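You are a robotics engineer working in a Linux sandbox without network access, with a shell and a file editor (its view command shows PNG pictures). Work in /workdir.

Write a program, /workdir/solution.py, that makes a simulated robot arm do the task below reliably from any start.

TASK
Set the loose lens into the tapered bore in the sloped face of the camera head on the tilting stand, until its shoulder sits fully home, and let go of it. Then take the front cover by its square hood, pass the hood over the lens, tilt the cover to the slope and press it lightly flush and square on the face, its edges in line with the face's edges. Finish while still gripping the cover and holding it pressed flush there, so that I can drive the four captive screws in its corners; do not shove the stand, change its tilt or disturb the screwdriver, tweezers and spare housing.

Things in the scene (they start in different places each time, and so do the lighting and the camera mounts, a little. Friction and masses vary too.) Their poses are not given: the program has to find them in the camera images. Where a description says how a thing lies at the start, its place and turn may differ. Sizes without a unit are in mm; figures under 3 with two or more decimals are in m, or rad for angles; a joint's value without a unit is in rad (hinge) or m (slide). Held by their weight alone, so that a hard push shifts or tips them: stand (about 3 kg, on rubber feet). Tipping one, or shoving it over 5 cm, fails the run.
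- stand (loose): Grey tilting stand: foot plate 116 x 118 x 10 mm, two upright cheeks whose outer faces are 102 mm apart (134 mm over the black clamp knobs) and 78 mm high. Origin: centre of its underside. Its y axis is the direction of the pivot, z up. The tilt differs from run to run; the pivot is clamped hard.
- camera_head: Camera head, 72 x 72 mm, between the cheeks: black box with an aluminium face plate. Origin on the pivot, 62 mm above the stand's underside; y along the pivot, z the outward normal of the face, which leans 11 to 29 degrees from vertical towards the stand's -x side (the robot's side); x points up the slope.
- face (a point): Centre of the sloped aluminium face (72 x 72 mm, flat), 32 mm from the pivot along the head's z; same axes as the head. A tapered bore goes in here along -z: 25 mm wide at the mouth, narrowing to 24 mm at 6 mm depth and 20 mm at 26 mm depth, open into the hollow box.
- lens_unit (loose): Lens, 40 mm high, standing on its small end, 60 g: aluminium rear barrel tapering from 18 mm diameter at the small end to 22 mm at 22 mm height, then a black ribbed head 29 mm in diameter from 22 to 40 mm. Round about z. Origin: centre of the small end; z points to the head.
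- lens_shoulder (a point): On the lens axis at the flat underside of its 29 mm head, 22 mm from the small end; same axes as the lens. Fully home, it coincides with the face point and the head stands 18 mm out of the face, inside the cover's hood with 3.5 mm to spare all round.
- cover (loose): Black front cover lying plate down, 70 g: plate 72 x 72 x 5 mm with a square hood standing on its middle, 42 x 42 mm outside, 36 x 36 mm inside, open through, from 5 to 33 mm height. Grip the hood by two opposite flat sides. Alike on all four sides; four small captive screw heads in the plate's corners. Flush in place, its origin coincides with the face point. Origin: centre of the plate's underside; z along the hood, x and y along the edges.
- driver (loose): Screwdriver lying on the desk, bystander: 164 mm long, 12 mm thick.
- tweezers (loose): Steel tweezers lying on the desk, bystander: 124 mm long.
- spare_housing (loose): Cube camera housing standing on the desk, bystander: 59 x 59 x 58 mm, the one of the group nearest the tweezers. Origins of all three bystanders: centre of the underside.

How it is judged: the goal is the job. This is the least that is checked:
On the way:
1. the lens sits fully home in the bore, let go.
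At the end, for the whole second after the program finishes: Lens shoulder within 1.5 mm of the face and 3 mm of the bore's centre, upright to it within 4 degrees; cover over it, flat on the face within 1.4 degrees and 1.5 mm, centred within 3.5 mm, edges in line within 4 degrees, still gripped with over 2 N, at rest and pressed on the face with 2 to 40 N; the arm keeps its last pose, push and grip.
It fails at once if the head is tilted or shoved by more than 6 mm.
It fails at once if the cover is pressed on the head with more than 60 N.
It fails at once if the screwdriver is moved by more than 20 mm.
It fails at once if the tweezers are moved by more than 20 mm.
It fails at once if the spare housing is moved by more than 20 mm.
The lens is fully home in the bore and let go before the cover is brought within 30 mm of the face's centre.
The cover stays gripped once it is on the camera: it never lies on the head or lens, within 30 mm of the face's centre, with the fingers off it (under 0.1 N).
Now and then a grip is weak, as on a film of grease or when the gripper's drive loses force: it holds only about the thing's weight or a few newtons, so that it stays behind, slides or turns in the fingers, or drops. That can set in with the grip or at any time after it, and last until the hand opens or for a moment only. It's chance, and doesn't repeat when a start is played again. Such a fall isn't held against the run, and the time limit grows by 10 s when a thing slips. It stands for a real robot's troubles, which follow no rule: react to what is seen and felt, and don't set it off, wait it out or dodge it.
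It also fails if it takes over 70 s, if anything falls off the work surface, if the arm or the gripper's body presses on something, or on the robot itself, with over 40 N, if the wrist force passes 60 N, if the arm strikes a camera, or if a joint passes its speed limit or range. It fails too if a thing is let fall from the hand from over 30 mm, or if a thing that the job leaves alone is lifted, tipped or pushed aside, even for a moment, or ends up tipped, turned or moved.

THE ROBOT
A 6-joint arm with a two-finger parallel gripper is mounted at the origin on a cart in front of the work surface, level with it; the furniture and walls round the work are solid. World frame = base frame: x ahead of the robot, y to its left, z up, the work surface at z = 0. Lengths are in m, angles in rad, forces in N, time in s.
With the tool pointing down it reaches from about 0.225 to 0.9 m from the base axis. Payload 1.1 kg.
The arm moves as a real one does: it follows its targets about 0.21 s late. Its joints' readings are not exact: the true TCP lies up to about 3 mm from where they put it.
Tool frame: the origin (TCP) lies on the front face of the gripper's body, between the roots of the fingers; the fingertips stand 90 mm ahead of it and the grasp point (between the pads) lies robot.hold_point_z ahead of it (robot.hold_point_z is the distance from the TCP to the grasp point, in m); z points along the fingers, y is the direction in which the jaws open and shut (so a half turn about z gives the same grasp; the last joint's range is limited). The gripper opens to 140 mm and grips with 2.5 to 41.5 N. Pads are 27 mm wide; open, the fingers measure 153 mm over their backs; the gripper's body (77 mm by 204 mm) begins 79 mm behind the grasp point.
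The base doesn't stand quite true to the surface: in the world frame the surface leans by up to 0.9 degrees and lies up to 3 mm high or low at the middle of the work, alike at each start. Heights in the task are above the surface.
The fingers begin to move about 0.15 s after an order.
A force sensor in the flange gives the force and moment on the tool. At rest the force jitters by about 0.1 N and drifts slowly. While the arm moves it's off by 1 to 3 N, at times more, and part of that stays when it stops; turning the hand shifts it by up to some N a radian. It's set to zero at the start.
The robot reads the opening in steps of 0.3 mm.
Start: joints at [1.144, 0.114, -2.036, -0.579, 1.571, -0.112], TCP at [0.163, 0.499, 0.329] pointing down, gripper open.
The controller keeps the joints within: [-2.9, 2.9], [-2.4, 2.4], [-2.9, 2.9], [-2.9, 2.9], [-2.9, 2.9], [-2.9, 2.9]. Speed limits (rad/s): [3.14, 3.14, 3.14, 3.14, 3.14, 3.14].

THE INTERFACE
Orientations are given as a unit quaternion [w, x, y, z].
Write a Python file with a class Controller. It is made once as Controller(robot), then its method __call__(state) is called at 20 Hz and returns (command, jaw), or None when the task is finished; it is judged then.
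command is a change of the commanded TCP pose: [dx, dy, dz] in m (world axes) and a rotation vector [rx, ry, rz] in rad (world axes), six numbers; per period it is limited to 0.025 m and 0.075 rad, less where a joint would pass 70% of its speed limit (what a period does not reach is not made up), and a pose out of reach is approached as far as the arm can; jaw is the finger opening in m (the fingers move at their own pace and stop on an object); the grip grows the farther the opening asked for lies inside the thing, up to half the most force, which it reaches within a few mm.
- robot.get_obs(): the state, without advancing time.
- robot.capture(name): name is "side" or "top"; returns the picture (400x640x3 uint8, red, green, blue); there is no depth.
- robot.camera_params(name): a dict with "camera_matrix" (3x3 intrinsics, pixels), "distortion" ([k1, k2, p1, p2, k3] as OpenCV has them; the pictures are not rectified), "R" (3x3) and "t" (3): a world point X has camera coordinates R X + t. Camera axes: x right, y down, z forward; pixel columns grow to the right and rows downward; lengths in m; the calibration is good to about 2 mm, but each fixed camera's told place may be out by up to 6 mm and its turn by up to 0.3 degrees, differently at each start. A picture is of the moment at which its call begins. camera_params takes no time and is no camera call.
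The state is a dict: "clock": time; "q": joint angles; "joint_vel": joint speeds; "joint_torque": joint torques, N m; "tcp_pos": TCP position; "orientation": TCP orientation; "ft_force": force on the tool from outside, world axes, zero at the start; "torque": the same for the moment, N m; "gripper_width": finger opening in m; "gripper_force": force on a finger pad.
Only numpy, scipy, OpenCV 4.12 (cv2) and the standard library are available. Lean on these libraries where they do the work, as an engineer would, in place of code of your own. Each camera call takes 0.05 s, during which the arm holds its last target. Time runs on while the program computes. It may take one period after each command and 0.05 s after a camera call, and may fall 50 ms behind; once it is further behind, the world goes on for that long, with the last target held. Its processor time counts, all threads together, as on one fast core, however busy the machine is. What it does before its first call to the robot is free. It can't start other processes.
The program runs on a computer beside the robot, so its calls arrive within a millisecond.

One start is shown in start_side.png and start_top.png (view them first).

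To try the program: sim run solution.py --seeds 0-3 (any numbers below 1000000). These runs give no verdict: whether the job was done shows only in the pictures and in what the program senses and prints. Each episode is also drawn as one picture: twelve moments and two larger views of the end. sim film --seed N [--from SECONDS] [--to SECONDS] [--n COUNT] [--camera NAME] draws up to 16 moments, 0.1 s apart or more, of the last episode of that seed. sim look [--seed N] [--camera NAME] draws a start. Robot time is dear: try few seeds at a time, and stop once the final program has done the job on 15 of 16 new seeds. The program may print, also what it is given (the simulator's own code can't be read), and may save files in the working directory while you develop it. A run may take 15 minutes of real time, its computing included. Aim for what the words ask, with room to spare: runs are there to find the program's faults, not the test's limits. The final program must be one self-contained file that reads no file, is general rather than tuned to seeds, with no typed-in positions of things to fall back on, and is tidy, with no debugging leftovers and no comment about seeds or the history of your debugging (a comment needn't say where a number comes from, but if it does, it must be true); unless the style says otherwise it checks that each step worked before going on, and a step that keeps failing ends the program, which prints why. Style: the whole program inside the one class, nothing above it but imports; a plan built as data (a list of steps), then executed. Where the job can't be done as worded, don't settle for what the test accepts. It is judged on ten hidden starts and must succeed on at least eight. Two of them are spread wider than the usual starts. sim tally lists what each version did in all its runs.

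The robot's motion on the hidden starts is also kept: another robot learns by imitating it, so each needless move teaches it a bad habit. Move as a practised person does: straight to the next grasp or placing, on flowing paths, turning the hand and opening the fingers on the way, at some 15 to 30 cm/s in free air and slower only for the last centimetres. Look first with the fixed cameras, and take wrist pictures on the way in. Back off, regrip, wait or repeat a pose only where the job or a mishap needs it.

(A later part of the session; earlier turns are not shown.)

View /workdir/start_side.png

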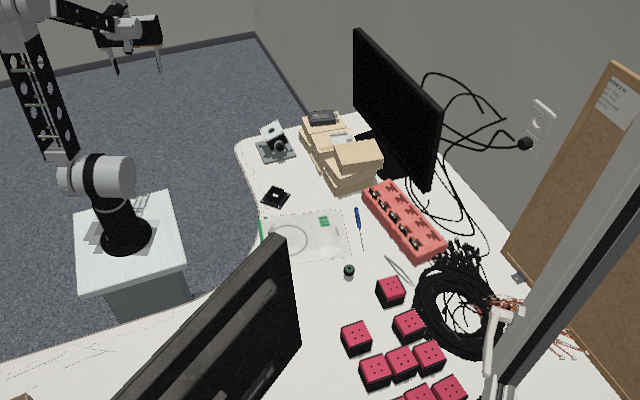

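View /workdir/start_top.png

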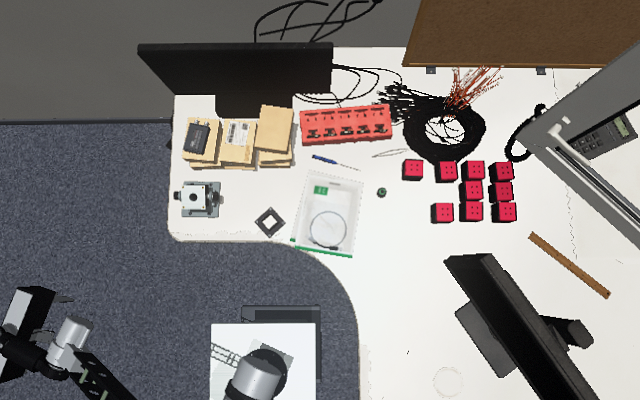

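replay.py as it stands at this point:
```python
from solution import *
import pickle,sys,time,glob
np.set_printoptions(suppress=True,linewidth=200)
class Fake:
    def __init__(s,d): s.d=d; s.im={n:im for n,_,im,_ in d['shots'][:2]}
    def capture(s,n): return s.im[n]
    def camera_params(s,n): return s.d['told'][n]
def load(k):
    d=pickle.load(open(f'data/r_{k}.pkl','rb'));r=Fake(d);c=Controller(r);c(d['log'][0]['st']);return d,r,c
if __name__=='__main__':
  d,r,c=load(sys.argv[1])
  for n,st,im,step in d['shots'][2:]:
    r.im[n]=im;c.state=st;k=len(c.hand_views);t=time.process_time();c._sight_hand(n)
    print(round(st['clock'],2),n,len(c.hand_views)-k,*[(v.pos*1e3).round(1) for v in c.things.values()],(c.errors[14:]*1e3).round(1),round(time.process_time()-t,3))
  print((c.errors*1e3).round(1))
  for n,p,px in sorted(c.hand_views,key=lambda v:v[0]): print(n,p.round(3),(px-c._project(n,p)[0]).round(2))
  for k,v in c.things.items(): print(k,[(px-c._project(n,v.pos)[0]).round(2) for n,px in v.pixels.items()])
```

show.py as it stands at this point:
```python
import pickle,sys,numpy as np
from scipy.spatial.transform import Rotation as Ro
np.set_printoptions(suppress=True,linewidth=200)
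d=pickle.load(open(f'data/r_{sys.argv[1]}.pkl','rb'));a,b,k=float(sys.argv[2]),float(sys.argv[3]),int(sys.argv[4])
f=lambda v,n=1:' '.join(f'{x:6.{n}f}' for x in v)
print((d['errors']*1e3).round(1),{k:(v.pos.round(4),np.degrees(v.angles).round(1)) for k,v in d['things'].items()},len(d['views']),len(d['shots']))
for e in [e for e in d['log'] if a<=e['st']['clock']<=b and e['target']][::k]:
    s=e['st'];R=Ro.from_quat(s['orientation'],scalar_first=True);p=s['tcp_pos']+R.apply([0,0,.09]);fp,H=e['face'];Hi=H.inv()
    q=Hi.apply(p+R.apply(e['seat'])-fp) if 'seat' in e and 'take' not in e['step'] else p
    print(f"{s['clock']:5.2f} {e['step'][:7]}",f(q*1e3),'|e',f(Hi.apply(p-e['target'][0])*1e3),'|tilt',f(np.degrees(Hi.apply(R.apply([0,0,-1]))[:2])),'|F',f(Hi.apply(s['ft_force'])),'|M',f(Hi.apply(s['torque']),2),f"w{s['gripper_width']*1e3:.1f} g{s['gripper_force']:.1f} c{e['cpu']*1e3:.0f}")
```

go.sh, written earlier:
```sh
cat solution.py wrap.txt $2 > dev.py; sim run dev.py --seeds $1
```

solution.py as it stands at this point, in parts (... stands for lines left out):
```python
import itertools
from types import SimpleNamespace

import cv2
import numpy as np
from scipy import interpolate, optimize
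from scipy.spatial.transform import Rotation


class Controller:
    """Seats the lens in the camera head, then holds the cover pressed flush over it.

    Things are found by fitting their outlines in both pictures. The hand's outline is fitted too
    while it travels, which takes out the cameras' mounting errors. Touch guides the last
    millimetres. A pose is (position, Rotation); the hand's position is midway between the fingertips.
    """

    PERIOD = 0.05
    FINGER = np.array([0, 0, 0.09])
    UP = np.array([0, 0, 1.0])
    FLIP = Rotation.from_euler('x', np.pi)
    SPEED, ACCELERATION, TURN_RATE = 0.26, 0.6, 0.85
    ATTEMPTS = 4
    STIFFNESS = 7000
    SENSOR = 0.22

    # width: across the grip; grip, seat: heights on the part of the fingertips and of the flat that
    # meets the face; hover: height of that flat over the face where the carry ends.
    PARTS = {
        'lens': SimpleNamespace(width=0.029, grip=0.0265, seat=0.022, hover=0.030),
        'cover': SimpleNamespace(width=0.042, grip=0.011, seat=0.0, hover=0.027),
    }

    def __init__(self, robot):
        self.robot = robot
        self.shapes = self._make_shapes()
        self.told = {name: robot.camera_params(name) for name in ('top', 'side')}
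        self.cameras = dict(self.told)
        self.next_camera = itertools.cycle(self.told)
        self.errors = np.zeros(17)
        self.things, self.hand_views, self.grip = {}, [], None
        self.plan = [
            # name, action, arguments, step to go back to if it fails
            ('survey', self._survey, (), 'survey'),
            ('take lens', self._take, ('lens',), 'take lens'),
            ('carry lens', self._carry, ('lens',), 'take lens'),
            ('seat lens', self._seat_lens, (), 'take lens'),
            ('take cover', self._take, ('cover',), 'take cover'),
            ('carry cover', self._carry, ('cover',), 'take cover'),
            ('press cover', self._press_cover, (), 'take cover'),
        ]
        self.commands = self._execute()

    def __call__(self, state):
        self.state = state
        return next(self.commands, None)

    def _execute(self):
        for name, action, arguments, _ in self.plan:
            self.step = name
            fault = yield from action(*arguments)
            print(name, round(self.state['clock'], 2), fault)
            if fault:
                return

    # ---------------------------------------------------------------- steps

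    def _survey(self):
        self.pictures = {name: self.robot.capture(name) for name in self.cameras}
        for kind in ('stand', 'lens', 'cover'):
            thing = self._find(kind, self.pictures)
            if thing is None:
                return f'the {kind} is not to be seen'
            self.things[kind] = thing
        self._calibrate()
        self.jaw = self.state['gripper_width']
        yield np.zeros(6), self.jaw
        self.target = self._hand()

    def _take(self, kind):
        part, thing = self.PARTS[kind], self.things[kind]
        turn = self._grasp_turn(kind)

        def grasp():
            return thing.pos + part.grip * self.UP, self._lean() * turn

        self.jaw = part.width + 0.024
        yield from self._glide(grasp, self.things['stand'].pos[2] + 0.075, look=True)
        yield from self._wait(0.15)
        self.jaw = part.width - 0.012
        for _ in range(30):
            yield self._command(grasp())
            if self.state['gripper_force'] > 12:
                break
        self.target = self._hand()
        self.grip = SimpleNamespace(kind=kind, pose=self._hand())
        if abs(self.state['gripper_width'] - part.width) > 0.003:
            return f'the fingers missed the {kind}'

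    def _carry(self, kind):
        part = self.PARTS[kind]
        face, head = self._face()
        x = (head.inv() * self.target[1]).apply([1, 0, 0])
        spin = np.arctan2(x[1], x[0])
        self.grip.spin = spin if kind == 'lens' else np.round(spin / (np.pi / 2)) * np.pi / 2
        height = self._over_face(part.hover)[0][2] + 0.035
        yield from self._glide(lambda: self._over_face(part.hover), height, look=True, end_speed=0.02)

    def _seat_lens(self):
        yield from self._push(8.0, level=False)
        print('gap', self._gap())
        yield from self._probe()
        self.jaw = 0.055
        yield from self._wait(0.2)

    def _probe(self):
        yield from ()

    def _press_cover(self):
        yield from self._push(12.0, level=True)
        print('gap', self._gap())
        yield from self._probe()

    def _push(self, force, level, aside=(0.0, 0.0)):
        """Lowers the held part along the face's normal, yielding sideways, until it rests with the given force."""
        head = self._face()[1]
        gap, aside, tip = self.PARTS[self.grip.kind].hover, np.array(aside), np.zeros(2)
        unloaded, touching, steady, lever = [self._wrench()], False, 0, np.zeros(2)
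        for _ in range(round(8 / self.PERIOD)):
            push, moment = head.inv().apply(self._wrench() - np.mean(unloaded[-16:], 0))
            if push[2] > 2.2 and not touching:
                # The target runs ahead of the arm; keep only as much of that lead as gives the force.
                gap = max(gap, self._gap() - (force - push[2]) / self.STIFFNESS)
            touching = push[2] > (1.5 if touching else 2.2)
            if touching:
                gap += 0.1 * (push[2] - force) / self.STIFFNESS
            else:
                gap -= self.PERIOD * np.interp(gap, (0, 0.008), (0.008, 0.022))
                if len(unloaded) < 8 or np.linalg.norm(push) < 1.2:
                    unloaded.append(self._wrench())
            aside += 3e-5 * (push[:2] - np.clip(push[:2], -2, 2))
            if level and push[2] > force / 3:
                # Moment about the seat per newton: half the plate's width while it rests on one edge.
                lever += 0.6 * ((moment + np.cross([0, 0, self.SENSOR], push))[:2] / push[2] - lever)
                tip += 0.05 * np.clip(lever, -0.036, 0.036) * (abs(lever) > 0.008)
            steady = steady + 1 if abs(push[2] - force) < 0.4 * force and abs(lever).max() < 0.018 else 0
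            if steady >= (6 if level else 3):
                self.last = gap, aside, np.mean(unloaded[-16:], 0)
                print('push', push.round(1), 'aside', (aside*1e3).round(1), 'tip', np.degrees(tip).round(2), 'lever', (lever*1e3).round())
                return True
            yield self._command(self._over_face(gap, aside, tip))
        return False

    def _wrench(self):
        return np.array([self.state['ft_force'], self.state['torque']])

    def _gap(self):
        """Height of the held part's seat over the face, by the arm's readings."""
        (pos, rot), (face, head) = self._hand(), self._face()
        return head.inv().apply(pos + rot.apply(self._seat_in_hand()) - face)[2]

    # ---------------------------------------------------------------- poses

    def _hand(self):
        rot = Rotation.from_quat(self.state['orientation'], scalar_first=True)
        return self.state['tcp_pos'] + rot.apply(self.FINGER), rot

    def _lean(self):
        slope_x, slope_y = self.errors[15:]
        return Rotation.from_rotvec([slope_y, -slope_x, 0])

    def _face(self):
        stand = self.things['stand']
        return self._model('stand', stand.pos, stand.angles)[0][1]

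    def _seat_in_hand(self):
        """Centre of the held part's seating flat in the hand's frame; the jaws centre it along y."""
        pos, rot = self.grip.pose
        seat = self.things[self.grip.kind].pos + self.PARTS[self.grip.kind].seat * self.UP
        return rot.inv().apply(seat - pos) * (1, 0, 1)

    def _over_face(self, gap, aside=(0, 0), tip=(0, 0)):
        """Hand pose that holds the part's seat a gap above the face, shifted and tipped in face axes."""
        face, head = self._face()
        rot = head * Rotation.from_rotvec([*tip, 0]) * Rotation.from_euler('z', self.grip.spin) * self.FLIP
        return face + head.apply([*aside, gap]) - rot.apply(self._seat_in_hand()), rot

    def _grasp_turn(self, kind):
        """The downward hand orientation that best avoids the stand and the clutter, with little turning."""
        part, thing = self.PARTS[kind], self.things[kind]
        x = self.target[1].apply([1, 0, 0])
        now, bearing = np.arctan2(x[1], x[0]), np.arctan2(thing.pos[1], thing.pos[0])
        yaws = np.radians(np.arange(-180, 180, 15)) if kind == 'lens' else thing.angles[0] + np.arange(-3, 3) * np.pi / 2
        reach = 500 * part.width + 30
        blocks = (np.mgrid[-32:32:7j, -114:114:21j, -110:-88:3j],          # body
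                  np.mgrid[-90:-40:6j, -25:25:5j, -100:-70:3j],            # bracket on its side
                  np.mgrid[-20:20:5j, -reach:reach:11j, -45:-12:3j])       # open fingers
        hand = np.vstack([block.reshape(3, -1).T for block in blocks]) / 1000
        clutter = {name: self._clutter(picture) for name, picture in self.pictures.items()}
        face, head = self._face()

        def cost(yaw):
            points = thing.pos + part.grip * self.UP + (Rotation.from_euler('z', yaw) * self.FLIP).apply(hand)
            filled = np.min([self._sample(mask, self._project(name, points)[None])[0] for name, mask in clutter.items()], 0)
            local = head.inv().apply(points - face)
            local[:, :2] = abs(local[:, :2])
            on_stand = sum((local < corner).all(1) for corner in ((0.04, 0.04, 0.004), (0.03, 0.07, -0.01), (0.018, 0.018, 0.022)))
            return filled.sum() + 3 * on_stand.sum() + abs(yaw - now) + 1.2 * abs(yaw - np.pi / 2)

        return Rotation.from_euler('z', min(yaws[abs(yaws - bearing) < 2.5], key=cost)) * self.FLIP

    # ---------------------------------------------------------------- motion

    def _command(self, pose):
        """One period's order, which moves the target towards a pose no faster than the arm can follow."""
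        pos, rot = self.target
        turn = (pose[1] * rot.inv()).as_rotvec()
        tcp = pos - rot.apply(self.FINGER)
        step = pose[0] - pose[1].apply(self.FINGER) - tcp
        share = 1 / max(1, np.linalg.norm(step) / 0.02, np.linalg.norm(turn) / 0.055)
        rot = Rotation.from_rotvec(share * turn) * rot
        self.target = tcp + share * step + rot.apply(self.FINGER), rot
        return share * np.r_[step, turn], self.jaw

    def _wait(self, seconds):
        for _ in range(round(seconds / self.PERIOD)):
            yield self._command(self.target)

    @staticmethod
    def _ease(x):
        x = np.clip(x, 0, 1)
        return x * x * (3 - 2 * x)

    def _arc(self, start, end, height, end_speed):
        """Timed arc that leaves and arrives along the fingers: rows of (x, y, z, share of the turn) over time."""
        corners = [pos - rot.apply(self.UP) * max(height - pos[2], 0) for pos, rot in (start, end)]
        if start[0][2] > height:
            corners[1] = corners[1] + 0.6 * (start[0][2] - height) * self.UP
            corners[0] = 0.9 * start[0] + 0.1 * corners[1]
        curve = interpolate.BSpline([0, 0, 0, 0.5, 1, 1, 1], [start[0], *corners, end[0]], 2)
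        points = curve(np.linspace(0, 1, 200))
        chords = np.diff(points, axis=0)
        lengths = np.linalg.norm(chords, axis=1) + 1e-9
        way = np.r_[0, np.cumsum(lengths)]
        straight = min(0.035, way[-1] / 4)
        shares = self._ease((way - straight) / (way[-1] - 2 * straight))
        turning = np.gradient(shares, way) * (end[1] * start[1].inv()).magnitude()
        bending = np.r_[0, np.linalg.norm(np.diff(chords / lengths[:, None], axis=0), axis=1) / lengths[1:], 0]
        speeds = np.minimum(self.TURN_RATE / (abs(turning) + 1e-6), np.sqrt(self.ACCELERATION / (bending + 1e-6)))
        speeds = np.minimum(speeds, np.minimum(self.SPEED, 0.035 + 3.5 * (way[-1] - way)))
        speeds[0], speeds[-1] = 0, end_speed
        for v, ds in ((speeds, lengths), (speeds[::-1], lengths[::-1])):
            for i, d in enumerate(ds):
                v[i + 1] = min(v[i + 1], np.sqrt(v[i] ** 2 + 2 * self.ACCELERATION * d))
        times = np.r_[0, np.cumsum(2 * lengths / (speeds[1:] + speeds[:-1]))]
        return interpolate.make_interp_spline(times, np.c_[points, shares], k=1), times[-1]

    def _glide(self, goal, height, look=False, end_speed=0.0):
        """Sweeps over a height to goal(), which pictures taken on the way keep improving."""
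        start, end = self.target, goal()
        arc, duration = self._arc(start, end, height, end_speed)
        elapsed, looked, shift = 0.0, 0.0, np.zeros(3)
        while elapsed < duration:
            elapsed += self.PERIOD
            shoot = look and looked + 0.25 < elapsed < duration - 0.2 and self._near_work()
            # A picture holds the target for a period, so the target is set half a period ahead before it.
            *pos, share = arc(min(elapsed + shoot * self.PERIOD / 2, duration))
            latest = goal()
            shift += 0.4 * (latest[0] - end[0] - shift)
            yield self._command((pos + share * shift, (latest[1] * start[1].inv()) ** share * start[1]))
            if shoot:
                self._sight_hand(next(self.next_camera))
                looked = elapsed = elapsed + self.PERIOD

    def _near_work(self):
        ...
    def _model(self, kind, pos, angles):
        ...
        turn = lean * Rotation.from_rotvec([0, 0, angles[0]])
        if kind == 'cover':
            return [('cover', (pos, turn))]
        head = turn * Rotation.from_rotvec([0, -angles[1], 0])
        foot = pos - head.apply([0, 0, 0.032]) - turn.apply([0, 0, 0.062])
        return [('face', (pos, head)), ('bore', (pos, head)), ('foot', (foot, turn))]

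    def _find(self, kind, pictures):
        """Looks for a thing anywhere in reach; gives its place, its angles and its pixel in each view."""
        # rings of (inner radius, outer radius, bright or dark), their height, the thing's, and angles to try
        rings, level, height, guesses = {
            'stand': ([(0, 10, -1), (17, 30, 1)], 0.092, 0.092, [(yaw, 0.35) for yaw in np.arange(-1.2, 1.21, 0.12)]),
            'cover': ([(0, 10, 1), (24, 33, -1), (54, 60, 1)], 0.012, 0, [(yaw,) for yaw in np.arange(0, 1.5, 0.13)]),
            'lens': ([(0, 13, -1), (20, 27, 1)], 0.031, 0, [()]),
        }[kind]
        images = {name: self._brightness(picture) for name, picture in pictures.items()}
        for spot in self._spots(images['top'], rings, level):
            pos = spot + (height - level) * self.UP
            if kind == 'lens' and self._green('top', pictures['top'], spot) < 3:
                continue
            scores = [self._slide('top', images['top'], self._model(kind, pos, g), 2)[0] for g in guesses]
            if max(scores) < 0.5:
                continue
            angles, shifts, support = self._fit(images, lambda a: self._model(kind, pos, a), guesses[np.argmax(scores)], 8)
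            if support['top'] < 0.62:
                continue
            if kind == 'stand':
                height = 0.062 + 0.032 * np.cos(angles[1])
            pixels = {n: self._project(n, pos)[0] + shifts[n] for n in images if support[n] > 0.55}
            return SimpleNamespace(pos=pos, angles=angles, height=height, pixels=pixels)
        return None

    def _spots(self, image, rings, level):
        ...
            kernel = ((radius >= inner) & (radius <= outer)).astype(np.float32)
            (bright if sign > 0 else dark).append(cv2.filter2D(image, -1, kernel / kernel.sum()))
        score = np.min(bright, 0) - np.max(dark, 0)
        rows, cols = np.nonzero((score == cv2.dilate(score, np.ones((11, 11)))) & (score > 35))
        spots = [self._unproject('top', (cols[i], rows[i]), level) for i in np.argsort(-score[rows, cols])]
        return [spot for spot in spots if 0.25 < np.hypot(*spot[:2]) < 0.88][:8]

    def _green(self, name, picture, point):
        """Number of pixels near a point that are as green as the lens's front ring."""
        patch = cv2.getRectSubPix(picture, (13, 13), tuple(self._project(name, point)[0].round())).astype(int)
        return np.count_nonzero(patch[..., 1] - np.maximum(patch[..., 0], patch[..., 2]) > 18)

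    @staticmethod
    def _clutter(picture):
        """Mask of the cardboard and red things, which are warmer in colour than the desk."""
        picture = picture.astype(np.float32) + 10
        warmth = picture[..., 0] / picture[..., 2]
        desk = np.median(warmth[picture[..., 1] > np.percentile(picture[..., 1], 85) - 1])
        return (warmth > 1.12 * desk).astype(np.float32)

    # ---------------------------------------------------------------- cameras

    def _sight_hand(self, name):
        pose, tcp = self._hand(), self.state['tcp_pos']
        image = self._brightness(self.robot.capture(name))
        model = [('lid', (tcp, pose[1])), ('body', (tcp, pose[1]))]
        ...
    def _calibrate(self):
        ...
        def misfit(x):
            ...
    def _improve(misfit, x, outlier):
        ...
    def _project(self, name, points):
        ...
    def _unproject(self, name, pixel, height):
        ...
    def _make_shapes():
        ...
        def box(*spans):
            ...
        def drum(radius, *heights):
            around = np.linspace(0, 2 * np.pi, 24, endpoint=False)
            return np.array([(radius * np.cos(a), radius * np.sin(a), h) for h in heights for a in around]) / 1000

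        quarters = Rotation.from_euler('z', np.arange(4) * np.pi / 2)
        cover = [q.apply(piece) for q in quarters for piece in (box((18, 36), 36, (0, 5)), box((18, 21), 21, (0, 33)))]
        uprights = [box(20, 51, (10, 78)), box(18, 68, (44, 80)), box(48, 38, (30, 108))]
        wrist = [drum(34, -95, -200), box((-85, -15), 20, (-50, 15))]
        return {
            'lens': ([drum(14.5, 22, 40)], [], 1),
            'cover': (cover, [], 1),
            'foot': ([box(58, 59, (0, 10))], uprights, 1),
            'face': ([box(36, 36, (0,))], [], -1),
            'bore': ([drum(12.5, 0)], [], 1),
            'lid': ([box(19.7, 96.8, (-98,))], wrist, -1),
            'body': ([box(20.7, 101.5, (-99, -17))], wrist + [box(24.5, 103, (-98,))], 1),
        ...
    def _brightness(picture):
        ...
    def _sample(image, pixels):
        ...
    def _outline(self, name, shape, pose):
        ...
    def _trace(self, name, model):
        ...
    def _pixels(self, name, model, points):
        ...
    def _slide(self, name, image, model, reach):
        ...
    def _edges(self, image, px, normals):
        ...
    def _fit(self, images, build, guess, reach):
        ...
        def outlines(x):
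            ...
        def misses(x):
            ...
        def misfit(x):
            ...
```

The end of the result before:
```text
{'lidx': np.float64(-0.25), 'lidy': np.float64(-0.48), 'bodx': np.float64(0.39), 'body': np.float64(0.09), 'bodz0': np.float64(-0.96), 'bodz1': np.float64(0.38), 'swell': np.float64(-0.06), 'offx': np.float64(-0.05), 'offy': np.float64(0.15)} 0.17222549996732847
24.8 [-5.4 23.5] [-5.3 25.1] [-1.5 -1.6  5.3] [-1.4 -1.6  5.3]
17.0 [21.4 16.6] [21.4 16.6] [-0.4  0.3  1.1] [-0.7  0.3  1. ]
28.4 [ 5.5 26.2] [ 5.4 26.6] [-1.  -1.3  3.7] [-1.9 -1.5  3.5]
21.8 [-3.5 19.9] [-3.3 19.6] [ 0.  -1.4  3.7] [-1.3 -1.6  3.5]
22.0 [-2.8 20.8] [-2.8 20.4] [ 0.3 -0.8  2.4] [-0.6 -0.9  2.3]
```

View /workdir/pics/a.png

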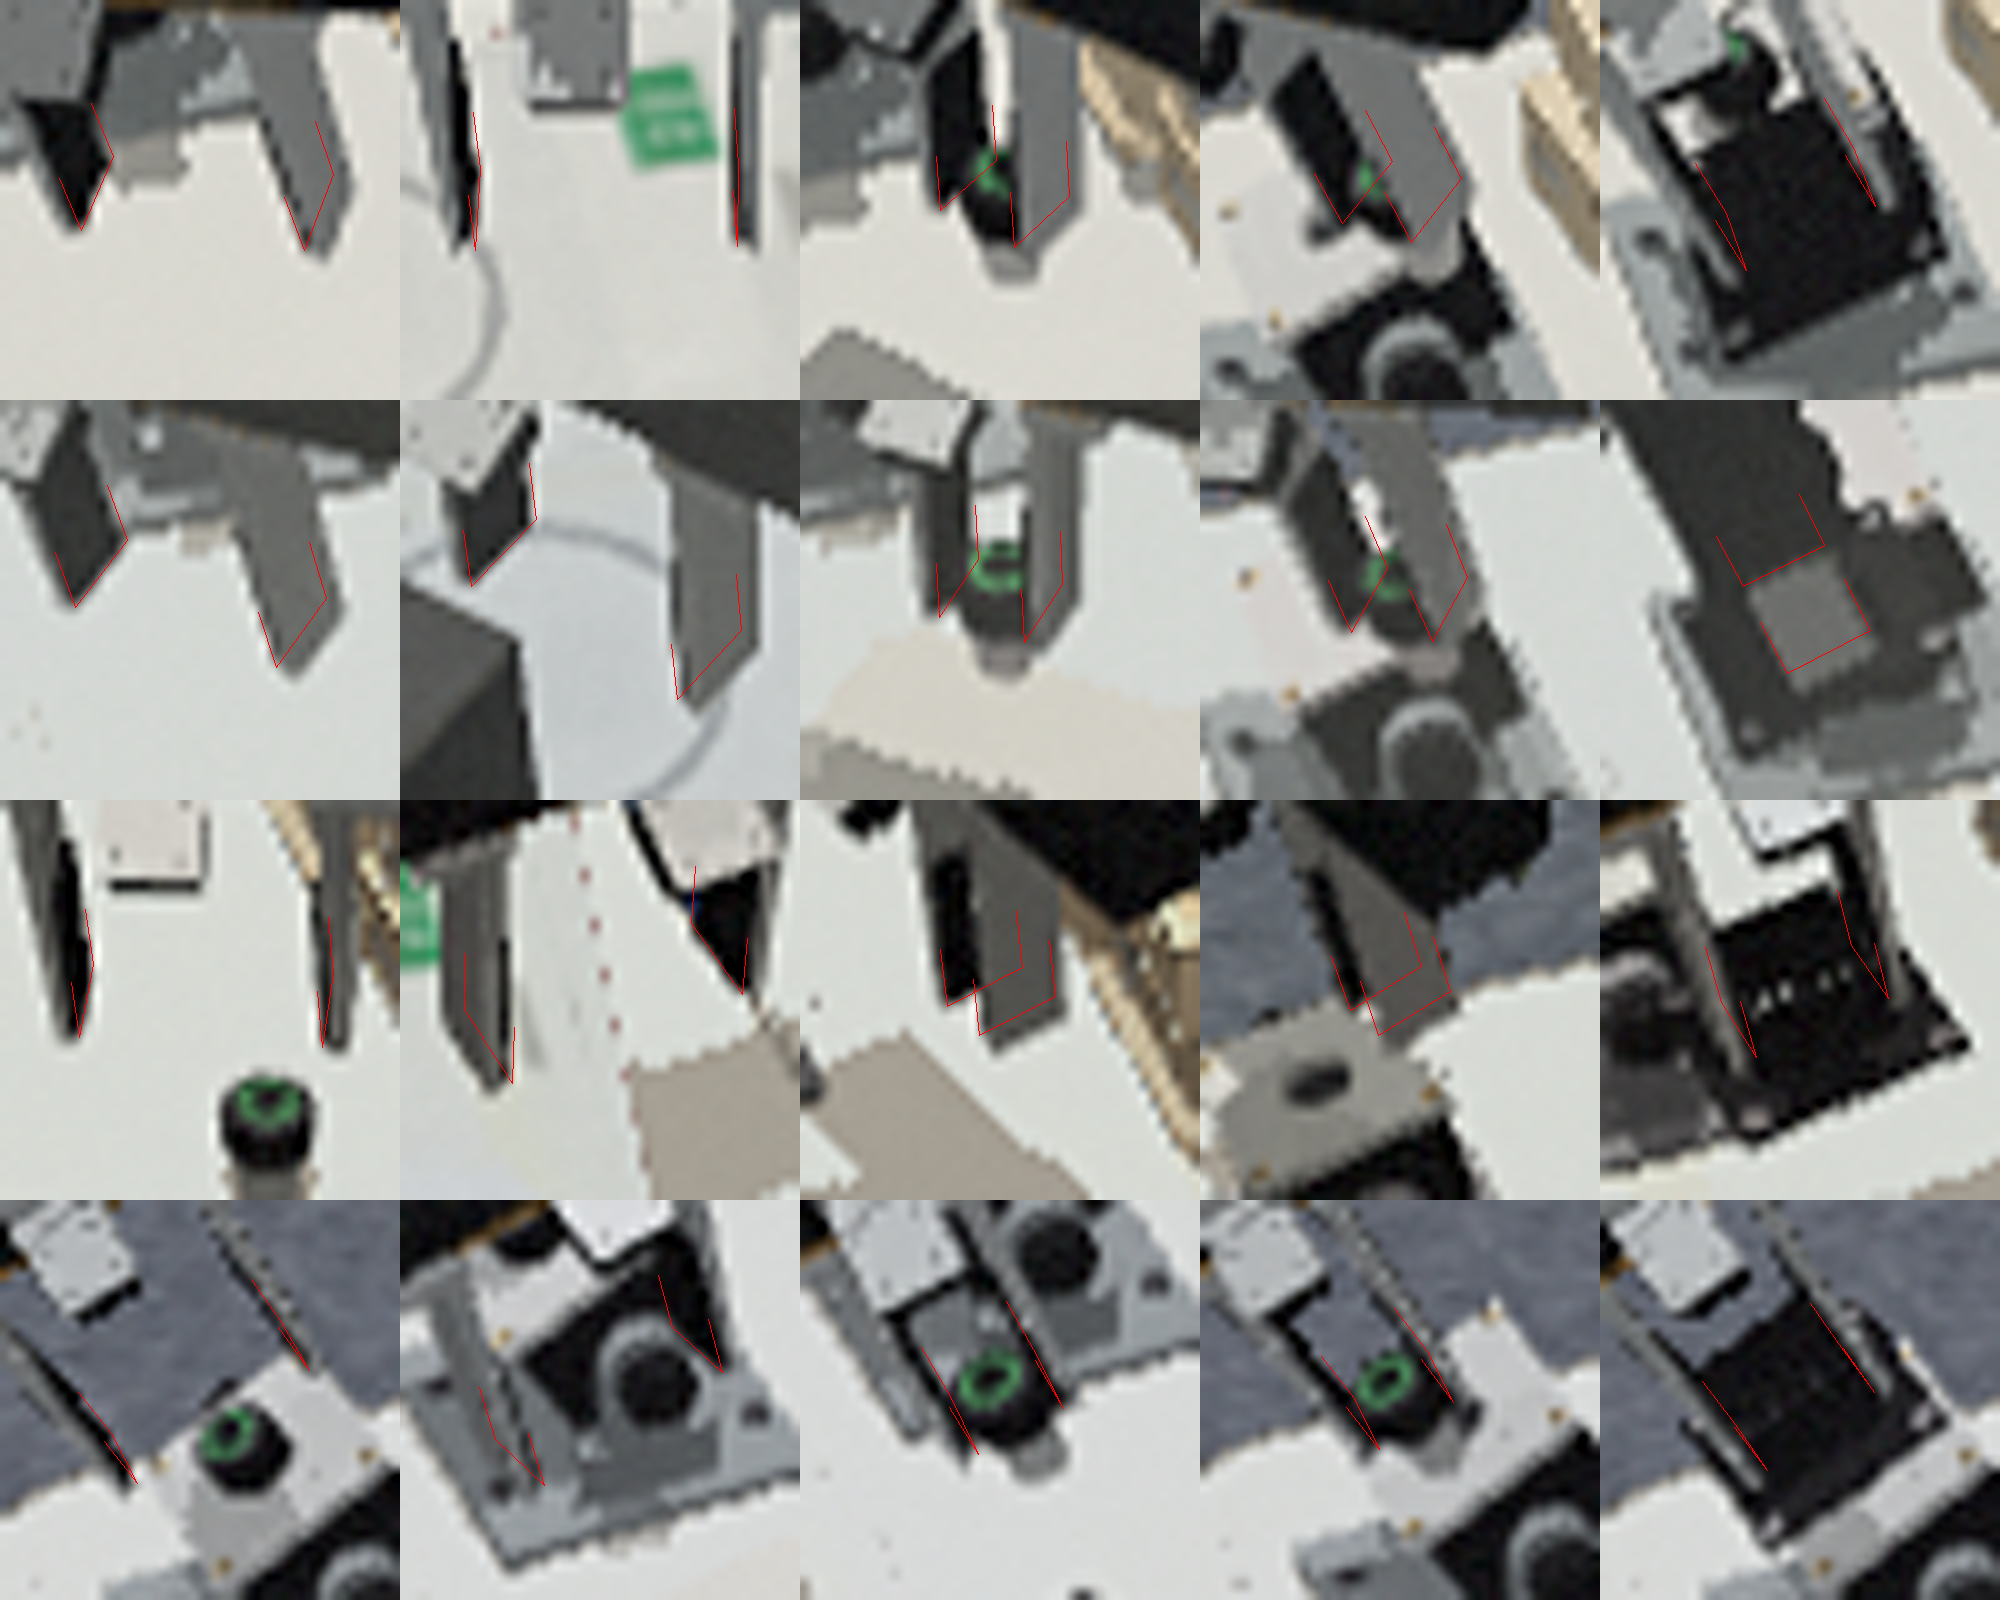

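```bash
cd /workdir; cat > t6.py <<'E'
from replay import *
for key in (148946,153205,155003,151981,143662,152652,181508):
  d=pickle.load(open(f'data/r_{key}.pkl','rb'))
  print(key,[([e for e in d['log'] if e['step']==s][-1]['seat']*1e3).round(1) for s in ('seat lens','press cover')])
for key,tr in {148946:24.8,155003:17.0,181508:28.4,151981:21.8,143662:22.0}.items():
  d,r,c=load(key);c.cameras=d['cams'];c.errors=d['errors'];st=d['things']['stand'];I={n:c._brightness(p) for n,p in c.pictures.items()}
  B=c.shapes['foot'][0][0];o=[]
  for z0,z1 in ((0,10),(2,10),(2,12),(4,12)):
    B[0::2,2]=z0/1e3;B[1::2,2]=z1/1e3
    a,sh,su=c._fit(I,lambda a:c._model('stand',st.pos,a),st.angles,1);o.append((np.degrees(a[1]).round(1).item(),round(sum(su.values()),2).item()))
  # brass inserts
  obs=[]
  for n,p in c.pictures.items():
    p=p.astype(np.float32);ch=p[...,0]-p[...,2];H=c._model('stand',st.pos,st.angles)[0][1][1]
    for sx,sy in itertools.product((-1,1),(-1,1)):
        u=c._project(n,st.pos+H.apply([sx*.03,sy*.03,0]))[0].round();q=cv2.getRectSubPix(ch,(5,5),tuple(u));q=np.clip(q-np.median(q)-6,0,None);m=cv2.moments(q)
        obs.append((n,sx,sy,u-2+(m['m10']/m['m00'],m['m01']/m['m00'])))
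  def f(x):
    H=c._model('stand',st.pos,x[:2])[0][1][1]
    return np.concatenate([c._project(n,st.pos+H.apply([sx*x[2],sy*x[2],0]+x[3:6]))[0]-u for n,sx,sy,u in obs])
  r=optimize.least_squares(f,np.r_[st.angles,.03,0,0,0])
  print(tr,o,np.degrees(r.x[:2]).round(1),(r.x[2:]*1e3).round(1),r.fun.std().round(2))
E
python3 t6.py | grep -v survey; python3 show.py 152652 22 23 5
```

```text
148946 [array([0.4, 0. , 6.5]), array([ 0. ,  0. , 11.3])]
153205 [array([-0. , -0. ,  6.3]), array([-0.2,  0. , 11. ])]
155003 [array([-0.6,  0. ,  6. ]), array([-0.1,  0. , 11. ])]
151981 [array([0.1, 0. , 6.1]), array([-0.2,  0. , 10.7])]
143662 [array([-0.3, -0. ,  5.7]), array([-0.2,  0. , 10.8])]
152652 [array([-0.2,  0. ,  6.2]), array([-0.1, -0. , 10.7])]
181508 [array([-0.4,  0. ,  6.1]), array([ 0.2, -0. , 11. ])]
24.8 [(23.3, 1.67), (23.3, 1.69), (23.2, 1.7), (23.1, 1.69)] [-4.7 23.4] [29.8 -0.1  0.2  1.4] 0.13
17.0 [(16.4, 1.84), (15.9, 1.82), (15.5, 1.83), (15.0, 1.82)] [21.6 17.3] [30.1 -0.  -0.2  1.2] 0.1
28.4 [(26.2, 1.83), (25.8, 1.84), (25.8, 1.86), (25.3, 1.83)] [ 4.4 28.8] [30.2 -0.1  0.2  1.2] 0.09
21.8 [(20.2, 1.64), (20.0, 1.67), (19.9, 1.67), (19.7, 1.63)] [-3.6 22.3] [30.3 -0.   0.1  0.7] 0.12
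22.0 [(21.4, 1.73), (21.1, 1.74), (20.9, 1.74), (20.6, 1.71)] [-3.6 22.8] [30.2  0.3 -0.3  1.4] 0.09
[-1.8 -0.7  4.4  1.5 -1.8  0.9 -0.9  1.9 -2.   0.8  0.3 -0.4 -4.2  2.4 -1.2 -1.4  3.5] {'stand': (array([0.4655, 0.1623, 0.0933]), array([ 2.7, 11.3])), 'lens': (array([ 0.5712, -0.0737, -0.0012]), array([], dtype=float64)), 'cover': (array([ 0.5771, -0.3945, -0.0023]), array([14.6]))} 29 31
22.03 press c    1.4    0.7    1.3 |e    2.0    0.7    1.2 |tilt   -1.4   -0.2 |F   -3.2   -1.7   15.3 |M  -0.25   0.89   0.08 w42.0 g20.7 c0
22.28 press c    1.4    0.7    1.4 |e    2.1    0.7    1.3 |tilt   -1.1   -0.1 |F   -3.0   -1.6   11.2 |M  -0.31   0.12   0.01 w42.0 g20.8 c0
22.53 press c    1.4    0.7    1.4 |e    2.1    0.7    1.5 |tilt   -1.2   -0.1 |F   -2.7   -1.4    6.7 |M  -0.25   0.14  -0.04 w42.0 g20.7 c0
22.78 press c    1.4    0.7    1.4 |e    2.1    0.7    1.6 |tilt   -1.6   -0.2 |F   -4.5   -0.8   13.7 |M  -0.17   1.17  -0.00 w42.0 g20.7 c0
```

```bash
cd /workdir; python3 - <<'E'
s=open('solution.py').read()
a=s.index("    PERIOD = 0.05");b=s.index("    # ---------------------------------------------------------------- poses")
s=s[:a]+'''    PERIOD = 0.05
    UP = np.array([0, 0, 1.0])
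    FLIP = Rotation.from_euler('x', np.pi)
    FINGER = np.array([0, 0, 0.09])     # TCP to fingertips
    SENSOR = 0.209                      # force sensor to fingertips
    STIFFNESS = 7000                    # of the arm along the fingers, N/m
    FIRM_GRIP = 12                      # pad force, N
    SPEED, ACCELERATION, TURN_RATE = 0.26, 0.6, 0.85
    ATTEMPTS = 4

    # width: across the grip; grip, seat: heights on the part of the fingertips and of the flat that
    # meets the face; hover: height of that flat over the face where the carry ends; force: seating push.
    PARTS = {
        'lens': SimpleNamespace(width=0.029, grip=0.027, seat=0.022, hover=0.030, force=7.0),
        'cover': SimpleNamespace(width=0.042, grip=0.010, seat=0.0, hover=0.027, force=12.0),
    }

    def __init__(self, robot):
        self.robot = robot
        self.shapes = self._make_shapes()
        self.told = {name: robot.camera_params(name) for name in ('top', 'side')}
        self.cameras = dict(self.told)
        self.next_camera = itertools.cycle(self.told)
        self.errors = np.zeros(17)      # turn, place and zoom of each camera; the desk's height and slopes
        self.things, self.pictures, self.hand_views = {}, {}, []
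        self.state = self.start = self.target = self.jaw = self.grip = None
        # Each step: name, action, the part it handles. An action yields commands and returns its fault, if any.
        self.plan = [
            ('survey', self._survey),
            ('take lens', self._take, 'lens'),
            ('carry lens', self._carry, 'lens'),
            ('seat lens', self._seat, 'lens'),
            ('release lens', self._release, 'lens'),
            ('take cover', self._take, 'cover'),
            ('carry cover', self._carry, 'cover'),
            ('seat cover', self._seat, 'cover'),
        ]
        self.commands = self._execute()

    def __call__(self, state):
        self.state = state
        return next(self.commands, None)

    def _execute(self):
        """Runs the plan. After a fault the part is found anew and the plan resumes where that calls for."""
        names = [step[0] for step in self.plan]
        failures = dict.fromkeys(names, 0)
        index = 0
        while index < len(self.plan):
            name, action, *part = self.plan[index]
            fault = yield from action(*part)
            if not fault:
                index += 1
                continue
            print(f"{self.state['clock']:.1f} s, {name}: {fault}")
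            failures[name] += 1
            if failures[name] == self.ATTEMPTS:
                print(f'Giving up: "{name}" failed {self.ATTEMPTS} times.')
                return
            resume = (yield from self._recover(*part)) if part else name
            if resume is None:
                print(f'Giving up: the {part[0]} is not to be seen where it can be taken.')
                return
            index = names.index(resume)
        print(f"Holding the cover flush over the lens, gripped with {self.state['gripper_force']:.0f} N.")

    # ---------------------------------------------------------------- steps

    def _survey(self):
        self.start = self.target = self._hand()
        self.jaw = self.state['gripper_width']
        self.pictures = {name: self.robot.capture(name) for name in self.cameras}
        for kind in ('stand', 'lens', 'cover'):
            if not self._find(kind):
                return f'the {kind} is not to be seen'
        self._refine_tilt()
        yield self._command(self.target)
        return None

    def _take(self, kind):
        part, thing = self.PARTS[kind], self.things[kind]
        turn = self._grasp_turn(kind)

        def grasp():
            return thing.pos + part.grip * self.UP, self._lean() * turn

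        self.jaw = part.width + 0.024
        fault = yield from self._glide(grasp, self.things['stand'].pos[2] + 0.075, look=True)
        return fault or (yield from self._close(kind))

    def _close(self, kind):
        yield from self._wait(0.15)
        self.jaw = self.PARTS[kind].width - 0.012
        yield from self._wait(0.7, until=self._firm)
        self.target = self._hand()
        self.grip = SimpleNamespace(kind=kind, pose=self.target, spin=0.0, slipped=False)
        return self._grip_fault()

    def _carry(self, kind):
        hover = self.PARTS[kind].hover
        spin = self._yaw(self._face()[1].inv() * self.target[1])
        self.grip.spin = spin if kind == 'lens' else np.round(spin / (np.pi / 2)) * np.pi / 2
        height = self._over_face(hover)[0][2] + 0.035
        return (yield from self._glide(lambda: self._over_face(hover), height, True, self._grip_fault, 0.02))

    def _seat(self, kind):
        """Pushes the part home. If it lands on the bore's rim or on the lens, lifts it and moves it over."""
        part, aside = self.PARTS[kind], np.zeros(2)
        for _ in range(self.ATTEMPTS):
            contact = yield from self._push(aside, level=kind == 'cover')
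            if not self._holding():
                return f'the {kind} has left the fingers'
            if contact is not None and self._gap() < (0.014 if self.grip.slipped else 0.005):
                return None
            yield from self._creep(self._over_face(part.hover, aside), 0.05)
            if contact is None or self.grip.slipped:
                break
            aside = aside + (0.003 if kind == 'cover' else -0.003) * contact / np.linalg.norm(contact)
            yield from self._creep(self._over_face(part.hover, aside), 0.01)
        return f'the {kind} does not go home'

    def _release(self, kind):
        slipped = self.grip.slipped
        yield from self._open(kind)
        if self.state['gripper_force'] > 1:
            return f'the fingers still touch the {kind}'
        return f'the {kind} slipped going in, so touch cannot tell that it is home' if slipped else None

    def _open(self, kind):
        width = self.PARTS[kind].width
        self.jaw, self.grip = width + 0.026, None
        yield from self._wait(0.6, until=lambda: self.state['gripper_width'] > width + 0.002)

    # ---------------------------------------------------------------- mishaps

    def _recover(self, kind):
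        """Frees the hand, moves it out of the view and looks for the part. Gives the step to resume at."""
        yield from self._halt()
        if self._holding():
            yield from self._put_down(self.grip.pose)
        yield from self._open(kind)
        pos, rot = self.target
        height = self.things['stand'].pos[2] + 0.09
        beside = Rotation.from_euler('z', 0.45).apply([pos[0], pos[1], height]), self._downward(self._yaw(rot))
        for pose in (beside, self.start):
            yield from self._glide(lambda: pose, height)
            self.pictures = {name: self.robot.capture(name) for name in self.cameras}
            if kind == 'lens' and self._lens_is_home():
                return 'take cover'
            if self._find(kind):
                return f'take {kind}'
        return None

    def _halt(self):
        """Stops the arm by bringing the target, which runs ahead, back to the hand."""
        pose = self._hand()
        for _ in range(8):
            yield self._command(pose)

    def _put_down(self, pose):
        """Lowers the held part to the desk, feeling for it because the part may have slid in the fingers."""
        if np.linalg.norm(self.target[0] - pose[0]) > 0.04:
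            above = pose[0] + 0.024 * self.UP, pose[1]
            height = self.things['stand'].pos[2] + 0.08
            if (yield from self._glide(lambda: above, height, check=lambda: not self._holding())):
                yield from self._halt()
                return
        unloaded = self.state['ft_force'][2]
        yield from self._creep(pose, 0.02, until=lambda: self.state['ft_force'][2] > unloaded + 3.5 or not self._holding())
        yield self._command(self._hand())

    # ---------------------------------------------------------------- touch

    def _holding(self):
        return self.grip is not None and self.state['gripper_width'] > self.PARTS[self.grip.kind].width - 0.004

    def _firm(self):
        return self.state['gripper_force'] > self.FIRM_GRIP

    def _grip_fault(self):
        kind = self.grip.kind
        if not self._holding():
            return f'the {kind} is not in the fingers'
        if self.state['gripper_width'] > self.PARTS[kind].width + 0.003:
            return f'the {kind} is askew in the fingers'
        return None if self._firm() else f'the grip on the {kind} is weak'

    def _wrench(self):
        return np.array([self.state['ft_force'], self.state['torque']])

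    def _push(self, aside, level):
        """Lowers the held part along the face's normal, yielding sideways, until it rests with its seating force.

        With level, a plate that rests on an edge is tipped about each axis until its weight shifts off
        that edge. Gives the centre of pressure in face axes, or None if the part does not come to rest.
        """
        part, to_face = self.PARTS[self.grip.kind], self._face()[1].inv()
        gap, aside, tip = part.hover, aside.copy(), np.zeros(2)
        lever, edge, crossed = np.zeros(2), np.zeros(2), np.zeros(2, bool)
        unloaded, tips, touching, steady = [self._wrench()], [tip], False, 0
        for _ in range(round(7 / self.PERIOD)):
            self.grip.slipped |= not self._firm()
            push, moment = to_face.apply(self._wrench() - np.mean(unloaded[-16:], 0))
            if not self._holding() or gap < -0.015 or np.linalg.norm(push) > 35:
                return None
            if push[2] > 2.2 and not touching:
                # The target runs ahead of the arm; keep only as much of that lead as gives the force.
                gap = max(gap, self._gap() - (part.force - push[2]) / self.STIFFNESS)
            touching = push[2] > (1.5 if touching else 2.2)
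            if touching:
                gap += 0.1 * (push[2] - part.force) / self.STIFFNESS
            else:
                gap -= self.PERIOD * np.interp(gap, (0, 0.008), (0.008, 0.022))
                if len(unloaded) < 8 or np.linalg.norm(push) < 1.2:
                    unloaded.append(self._wrench())
            aside += 3e-5 * (push[:2] - np.clip(push[:2], -2, 2))
            pressed = push[2] > part.force / 3
            if pressed:
                lever += 0.6 * ((moment + np.cross((self.SENSOR + part.grip) * self.UP, push))[:2] / push[2] - lever)
            on_edge = (abs(lever) > 0.016) & ~crossed & (level and pressed and self._gap() < 0.014)
            # By the time the weight shifts, the target has run on by the arm's lag: take that back.
            shifted = (edge * lever < 0) & ~crossed
            tip = np.where(shifted, tips[-5:][0], tip + 0.0013 * np.sign(lever) * on_edge)
            crossed |= shifted
            edge = np.where(on_edge, lever, edge)
            tips.append(tip)
            steady = steady + 1 if abs(push[2] / part.force - 1) < 0.4 and not on_edge.any() else 0
            if steady >= (7 if level else 3):
                return np.array([-lever[1], lever[0]])
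            yield self._command(self._over_face(gap, aside, tip))
        return None

    def _gap(self):
        """Height of the held part's seat over the face, by the arm's readings."""
        (pos, rot), (face, head) = self._hand(), self._face()
        return head.inv().apply(pos + rot.apply(self._seat_in_hand()) - face)[2]

'''+s[b:]
s=s.replace('''    def _lean(self):''','''    @staticmethod
    def _yaw(rot):
        x = rot.apply([1, 0, 0])
        return np.arctan2(x[1], x[0])

    def _downward(self, yaw):
        return Rotation.from_euler('z', yaw) * self.FLIP

    def _lean(self):''')
s=s.replace("Rotation.from_euler('z', self.grip.spin) * self.FLIP","self._downward(self.grip.spin)")
s=s.replace("(Rotation.from_euler('z', yaw) * self.FLIP).apply(hand)","self._downward(yaw).apply(hand)")
s=s.replace("Rotation.from_euler('z', min(yaws[abs(yaws - bearing) < 2.5], key=cost)) * self.FLIP","self._downward(min(yaws[abs(yaws - bearing) < 2.5], key=cost))")
s=s.replace("""        x = self.target[1].apply([1, 0, 0])
        now, bearing = np.arctan2(x[1], x[0]),""","        now, bearing = self._yaw(self.target[1]),")
s=s.replace("abs(yaw - now) + 1.2 * abs(yaw - np.pi / 2)","abs(yaw - now) + 0.3 * abs(yaw - np.pi / 2)")
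s=s.replace('''    def _wait(self, seconds):
        for _ in range(round(seconds / self.PERIOD)):
            yield self._command(self.target)
''','''    def _wait(self, seconds, until=lambda: False):
        for _ in range(round(seconds / self.PERIOD)):
            if until():
                return
            yield self._command(self.target)

    def _creep(self, pose, speed, until=lambda: False):
        """A short straight move."""
        steps = 1 + int(np.linalg.norm(pose[0] - self.target[0]) / (speed * self.PERIOD))
        for pos in np.linspace(self.target[0], pose[0], steps + 1)[1:]:
            if until():
                return
            yield self._command((pos, pose[1]))
''')
s=s.replace('''    def _glide(self, goal, height, look=False, end_speed=0.0):
        """Sweeps over a height to goal(), which pictures taken on the way keep improving."""''','''    def _glide(self, goal, height, look=False, check=lambda: None, end_speed=0.0):
        """Sweeps over a height to goal(), which pictures on the way keep improving. Ends early on a fault."""''')
s=s.replace('''        while elapsed < duration:
''','''        usual = self.state['ft_force']
        while elapsed < duration:
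            usual = 0.9 * usual + 0.1 * self.state['ft_force']
            if np.linalg.norm(self.state['ft_force'] - usual) > 12 and elapsed > 0.5:
                return 'the hand met something on the way'
            if fault := check():
                return fault
''')
s=s.replace("looked = elapsed = elapsed + self.PERIOD\n","looked = elapsed = elapsed + self.PERIOD\n        return None\n")
s=s.replace('''    def _find(self, kind, pictures):
        """Looks for a thing anywhere in reach; gives its place, its angles and its pixel in each view."""''','''    def _find(self, kind):
        """Looks for a thing anywhere in reach and notes its place, its angles and its pixel in each view."""''')
s=s.replace("for name, picture in pictures.items()","for name, picture in self.pictures.items()").replace("self._green('top', pictures['top'], spot)","self._green('top', spot)")
s=s.replace('''            return SimpleNamespace(pos=pos, angles=angles, height=height, pixels=pixels)
        return None
''','''            self.things[kind] = SimpleNamespace(pos=pos, angles=angles, height=height, pixels=pixels)
            self._calibrate()
            return True
        return False

    def _refine_tilt(self):
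        """Sharpens the head's tilt with the four brass inserts in the corners of its face."""
        stand = self.things['stand']

        def inserts(name, tilt):
            face, head = self._model('stand', stand.pos, (stand.angles[0], tilt))[0][1]
            return self._project(name, face + head.apply(list(itertools.product((-0.03, 0.03), (-0.03, 0.03), [0.001]))))

        def centre(brassiness, pixel):
            patch = cv2.getRectSubPix(brassiness, (5, 5), tuple(pixel))
            return pixel - 2 + ndimage.center_of_mass(np.clip(patch - np.median(patch) - 6, 1e-6, None))[::-1]

        def misfit(x):
            misses = [inserts(name, x[0]) - pixels for name, pixels in seen.items()]
            return np.append([(miss - miss.mean(0)) / 0.15 for miss in misses], (x[0] - stand.angles[1]) / 0.015)

        seen = {name: [centre(self._brightness(picture) - picture[..., 2], pixel)
                       for pixel in inserts(name, stand.angles[1]).round()] for name, picture in self.pictures.items()}
        stand.angles[1] = self._improve(misfit, stand.angles[1:], 2.5)[0]

    def _lens_is_home(self):
        face, head = self._face()
        model = [('lens', (face - head.apply(self.PARTS['lens'].seat * self.UP), head))]
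        images = {name: self._brightness(picture) for name, picture in self.pictures.items()}
        _, shifts, support = self._fit(images, lambda _: model, (), 1)
        return min(support.values()) > 0.7 and max(map(np.linalg.norm, shifts.values())) < 1.0
''')
s=s.replace("def _green(self, name, picture, point)","def _green(self, name, point)").replace("cv2.getRectSubPix(picture, (13","cv2.getRectSubPix(self.pictures[name], (13")
s=s.replace("import interpolate, optimize","import interpolate, ndimage, optimize")
s=s.replace("box(19.7, 96.8, (-98,))","box(19.5, 96.5, (-100,))").replace("box(20.7, 101.5, (-99, -17))","box(21, 101.6, (-101.5, -18.7))").replace("103, (-98,)","103, (-100,)")
open('solution.py','w').write(s)
w=open('wrap.txt').read()
w=w.replace("        s.plan = [","        s._recover = tag('recover take', s._recover)\n        s.plan = [")
open('wrap.txt','w').write(w)
E
cat > judge.py <<'E'
# offline check of the last N logged runs from the sensed values and the saved pictures
from replay import *
import os
for f in sorted(glob.glob('data/r_*'),key=os.path.getmtime)[-int(sys.argv[1]):]:
  k=f[7:-4];d,r,c=load(k);c.cameras=d['cams'];c.errors=d['errors'];c.things=d['things'];face,H=c._face();o=[k]
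  for step in ('seat lens','seat cover'):
    L=[e for e in d['log'] if e['step']==step and 'seat' in e]
    if not L: continue
    e=L[-1];c.state=e['st'];p,R=c._hand();W=lambda L:np.mean([H.inv().apply([x['st']['ft_force'],x['st']['torque']]) for x in L],0);F,M=W(L[-3:])-W(L[6:18])
    o+=[step[5:],f'{len(L)*.05:.1f}s',(H.inv().apply(p+R.apply(e['seat'])-face)*1e3).round(1),'F',F.round(1)]
    if 'cover' in step: o+=['lev',((M+np.cross([0,0,.219],F))[:2]/F[2]*1e3).round(),'tilt',np.degrees(H.inv().apply(R.apply([0,0,-1]))[:2]).round(1),'g',round(e['st']['gripper_force'],1)]
  best={}
  for n,st,im,step in d['shots']:
    if step in('take cover','carry cover'):
      _,sh,su=c._fit({n:c._brightness(im)},lambda _:[('lens',(face-H.apply([0,0,.022]),H))],(),1)
      if su[n]>best.get(n,(0,))[0]: best[n]=(round(su[n],2).item(),sh[n].round(1).tolist())
  print(*o,'lens seen',*best.values())
E
bash go.sh 12-19 | grep -v -e printed -e drawn; python3 judge.py 8
```

```text
seed 12: ran (19.38 s, 0.13 s of it while the program computed)
  peaks (forces smoothed over 0.04 s; joint_speed as a share of its limit): {'wrist_N': 10.83, 'joint_speed': 0.26}
    Holding the cover flush over the lens, gripped with 21 N.
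    log 178762
seed 13: ran (18.22 s, 0.12 s of it while the program computed)
  peaks (forces smoothed over 0.04 s; joint_speed as a share of its limit): {'wrist_N': 11.61, 'joint_speed': 0.2}
    Holding the cover flush over the lens, gripped with 21 N.
    log 141419
seed 14: ran (19.01 s, 0.16 s of it while the program computed)
  peaks (forces smoothed over 0.04 s; joint_speed as a share of its limit): {'wrist_N': 16.51, 'joint_speed': 0.33}
    Holding the cover flush over the lens, gripped with 21 N.
    log 141841
seed 15: ran (18.1 s, 0.15 s of it while the program computed)
  peaks (forces smoothed over 0.04 s; joint_speed as a share of its limit): {'wrist_N': 14.98, 'joint_speed': 0.27}
    Holding the cover flush over the lens, gripped with 21 N.
    log 148128
seed 16: ran (18.88 s, 0.13 s of it while the program computed)
  peaks (forces smoothed over 0.04 s; joint_speed as a share of its limit): {'wrist_N': 12.28, 'joint_speed': 0.32}
    Holding the cover flush over the lens, gripped with 21 N.
    log 157566
seed 17: stopped at 80.00 s: out of time (80.0 s, 0.14 s of it while the program computed)
  peaks (forces smoothed over 0.04 s; joint_speed as a share of its limit): {'wrist_N': 28.68, 'joint_speed': 0.3}
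    20.5 s, seat lens: the lens does not go home
    46.0 s, seat lens: the lens does not go home
    56.1 s, carry lens: the grip on the lens is weak
    77.2 s, seat lens: the lens does not go home
seed 18: ran (24.32 s, 0.17 s of it while the program computed)
  peaks (forces smoothed over 0.04 s; joint_speed as a share of its limit): {'wrist_N': 14.12, 'joint_speed': 0.35}
    5.3 s, carry lens: the grip on the lens is weak
    Holding the cover flush over the lens, gripped with 21 N.
    log 140750
seed 19: ran (20.28 s, 0.23 s of it while the program computed)
  peaks (forces smoothed over 0.04 s; joint_speed as a share of its limit): {'wrist_N': 13.43, 'joint_speed': 0.32}
    Holding the cover flush over the lens, gripped with 21 N.
    log 149366
8 run
181508 lens 2.1s [-0.4 -0.1  2.5] F [-3.1 -0.6  8.3] lens seen (1.0, [-0.1, 1.1]) (1.0, [-0.6, 0.3])
141841 lens 2.6s [-0.2  0.2 -0.5] F [-3.2 -0.1  9.2] cover 2.3s [0.4 0.1 0.1] F [-2.4 -0.5 10.9] lev [ 17. -18.] tilt [ 0.3 -0. ] g 20.8 lens seen (1.0, [0.5, 0.6]) (0.97, [-1.0, 0.7])
178762 lens 2.0s [0.1 0.8 0.9] F [-2.7 -0.9  8.9] cover 2.1s [1.1 0.5 0.6] F [-3.2 -0.7 11.2] lev [-20.   2.] tilt [-0.2 -0.2] g 20.7 lens seen (0.97, [-0.3, -0.4]) (0.97, [-0.3, 0.2])
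141419 lens 1.8s [-0.2  0.5 -0. ] F [-1.1 -0.3  4.4] cover 2.3s [2.  0.9 1.5] F [-2.1  0.8 11.5] lev [-35.   7.] tilt [-1.  -0.4] g 20.6 lens seen (1.0, [0.0, 0.0]) (0.88, [-0.1, -0.2])
148128 lens 2.3s [-0.3  1.2 -0.2] F [-1.8 -2.1  9. ] cover 2.5s [1.5 0.5 1.2] F [-2.6  0.7 14.6] lev [ 7. 24.] tilt [-1.1 -0.2] g 20.8 lens seen (0.91, [-0.7, -0.1]) (1.0, [-0.2, 0.9])
157566 lens 2.2s [-0.2  0.   0.6] F [-2.5 -0.2  8.8] cover 2.4s [1.7 0.1 0.1] F [-2.  -0.3 12.8] lev [-7. 13.] tilt [-1.  0.] g 20.7 lens seen (1.0, [-0.7, 0.5]) (1.0, [0.2, 0.8])
140750 lens 2.1s [-0.7  0.5  0.6] F [-2.3 -1.   9.1] cover 2.1s [1.2 0.6 0.5] F [-3.1  0.1 14.1] lev [-28.   5.] tilt [-0.5 -0.2] g 20.7 lens seen (0.97, [-0.6, 0.2]) (0.97, [0.2, 0.9])
149366 lens 2.5s [-0.1  2.6 -0.3] F [-3.5 -1.9  9.3] cover 2.0s [1.2 0.5 0.2] F [-2.8 -1.  13.7] lev [-29.  11.] tilt [-0.3 -0.1] g 20.7 lens seen (0.97, [-0.3, -0.3]) (1.0, [-0.6, 0.2])
```

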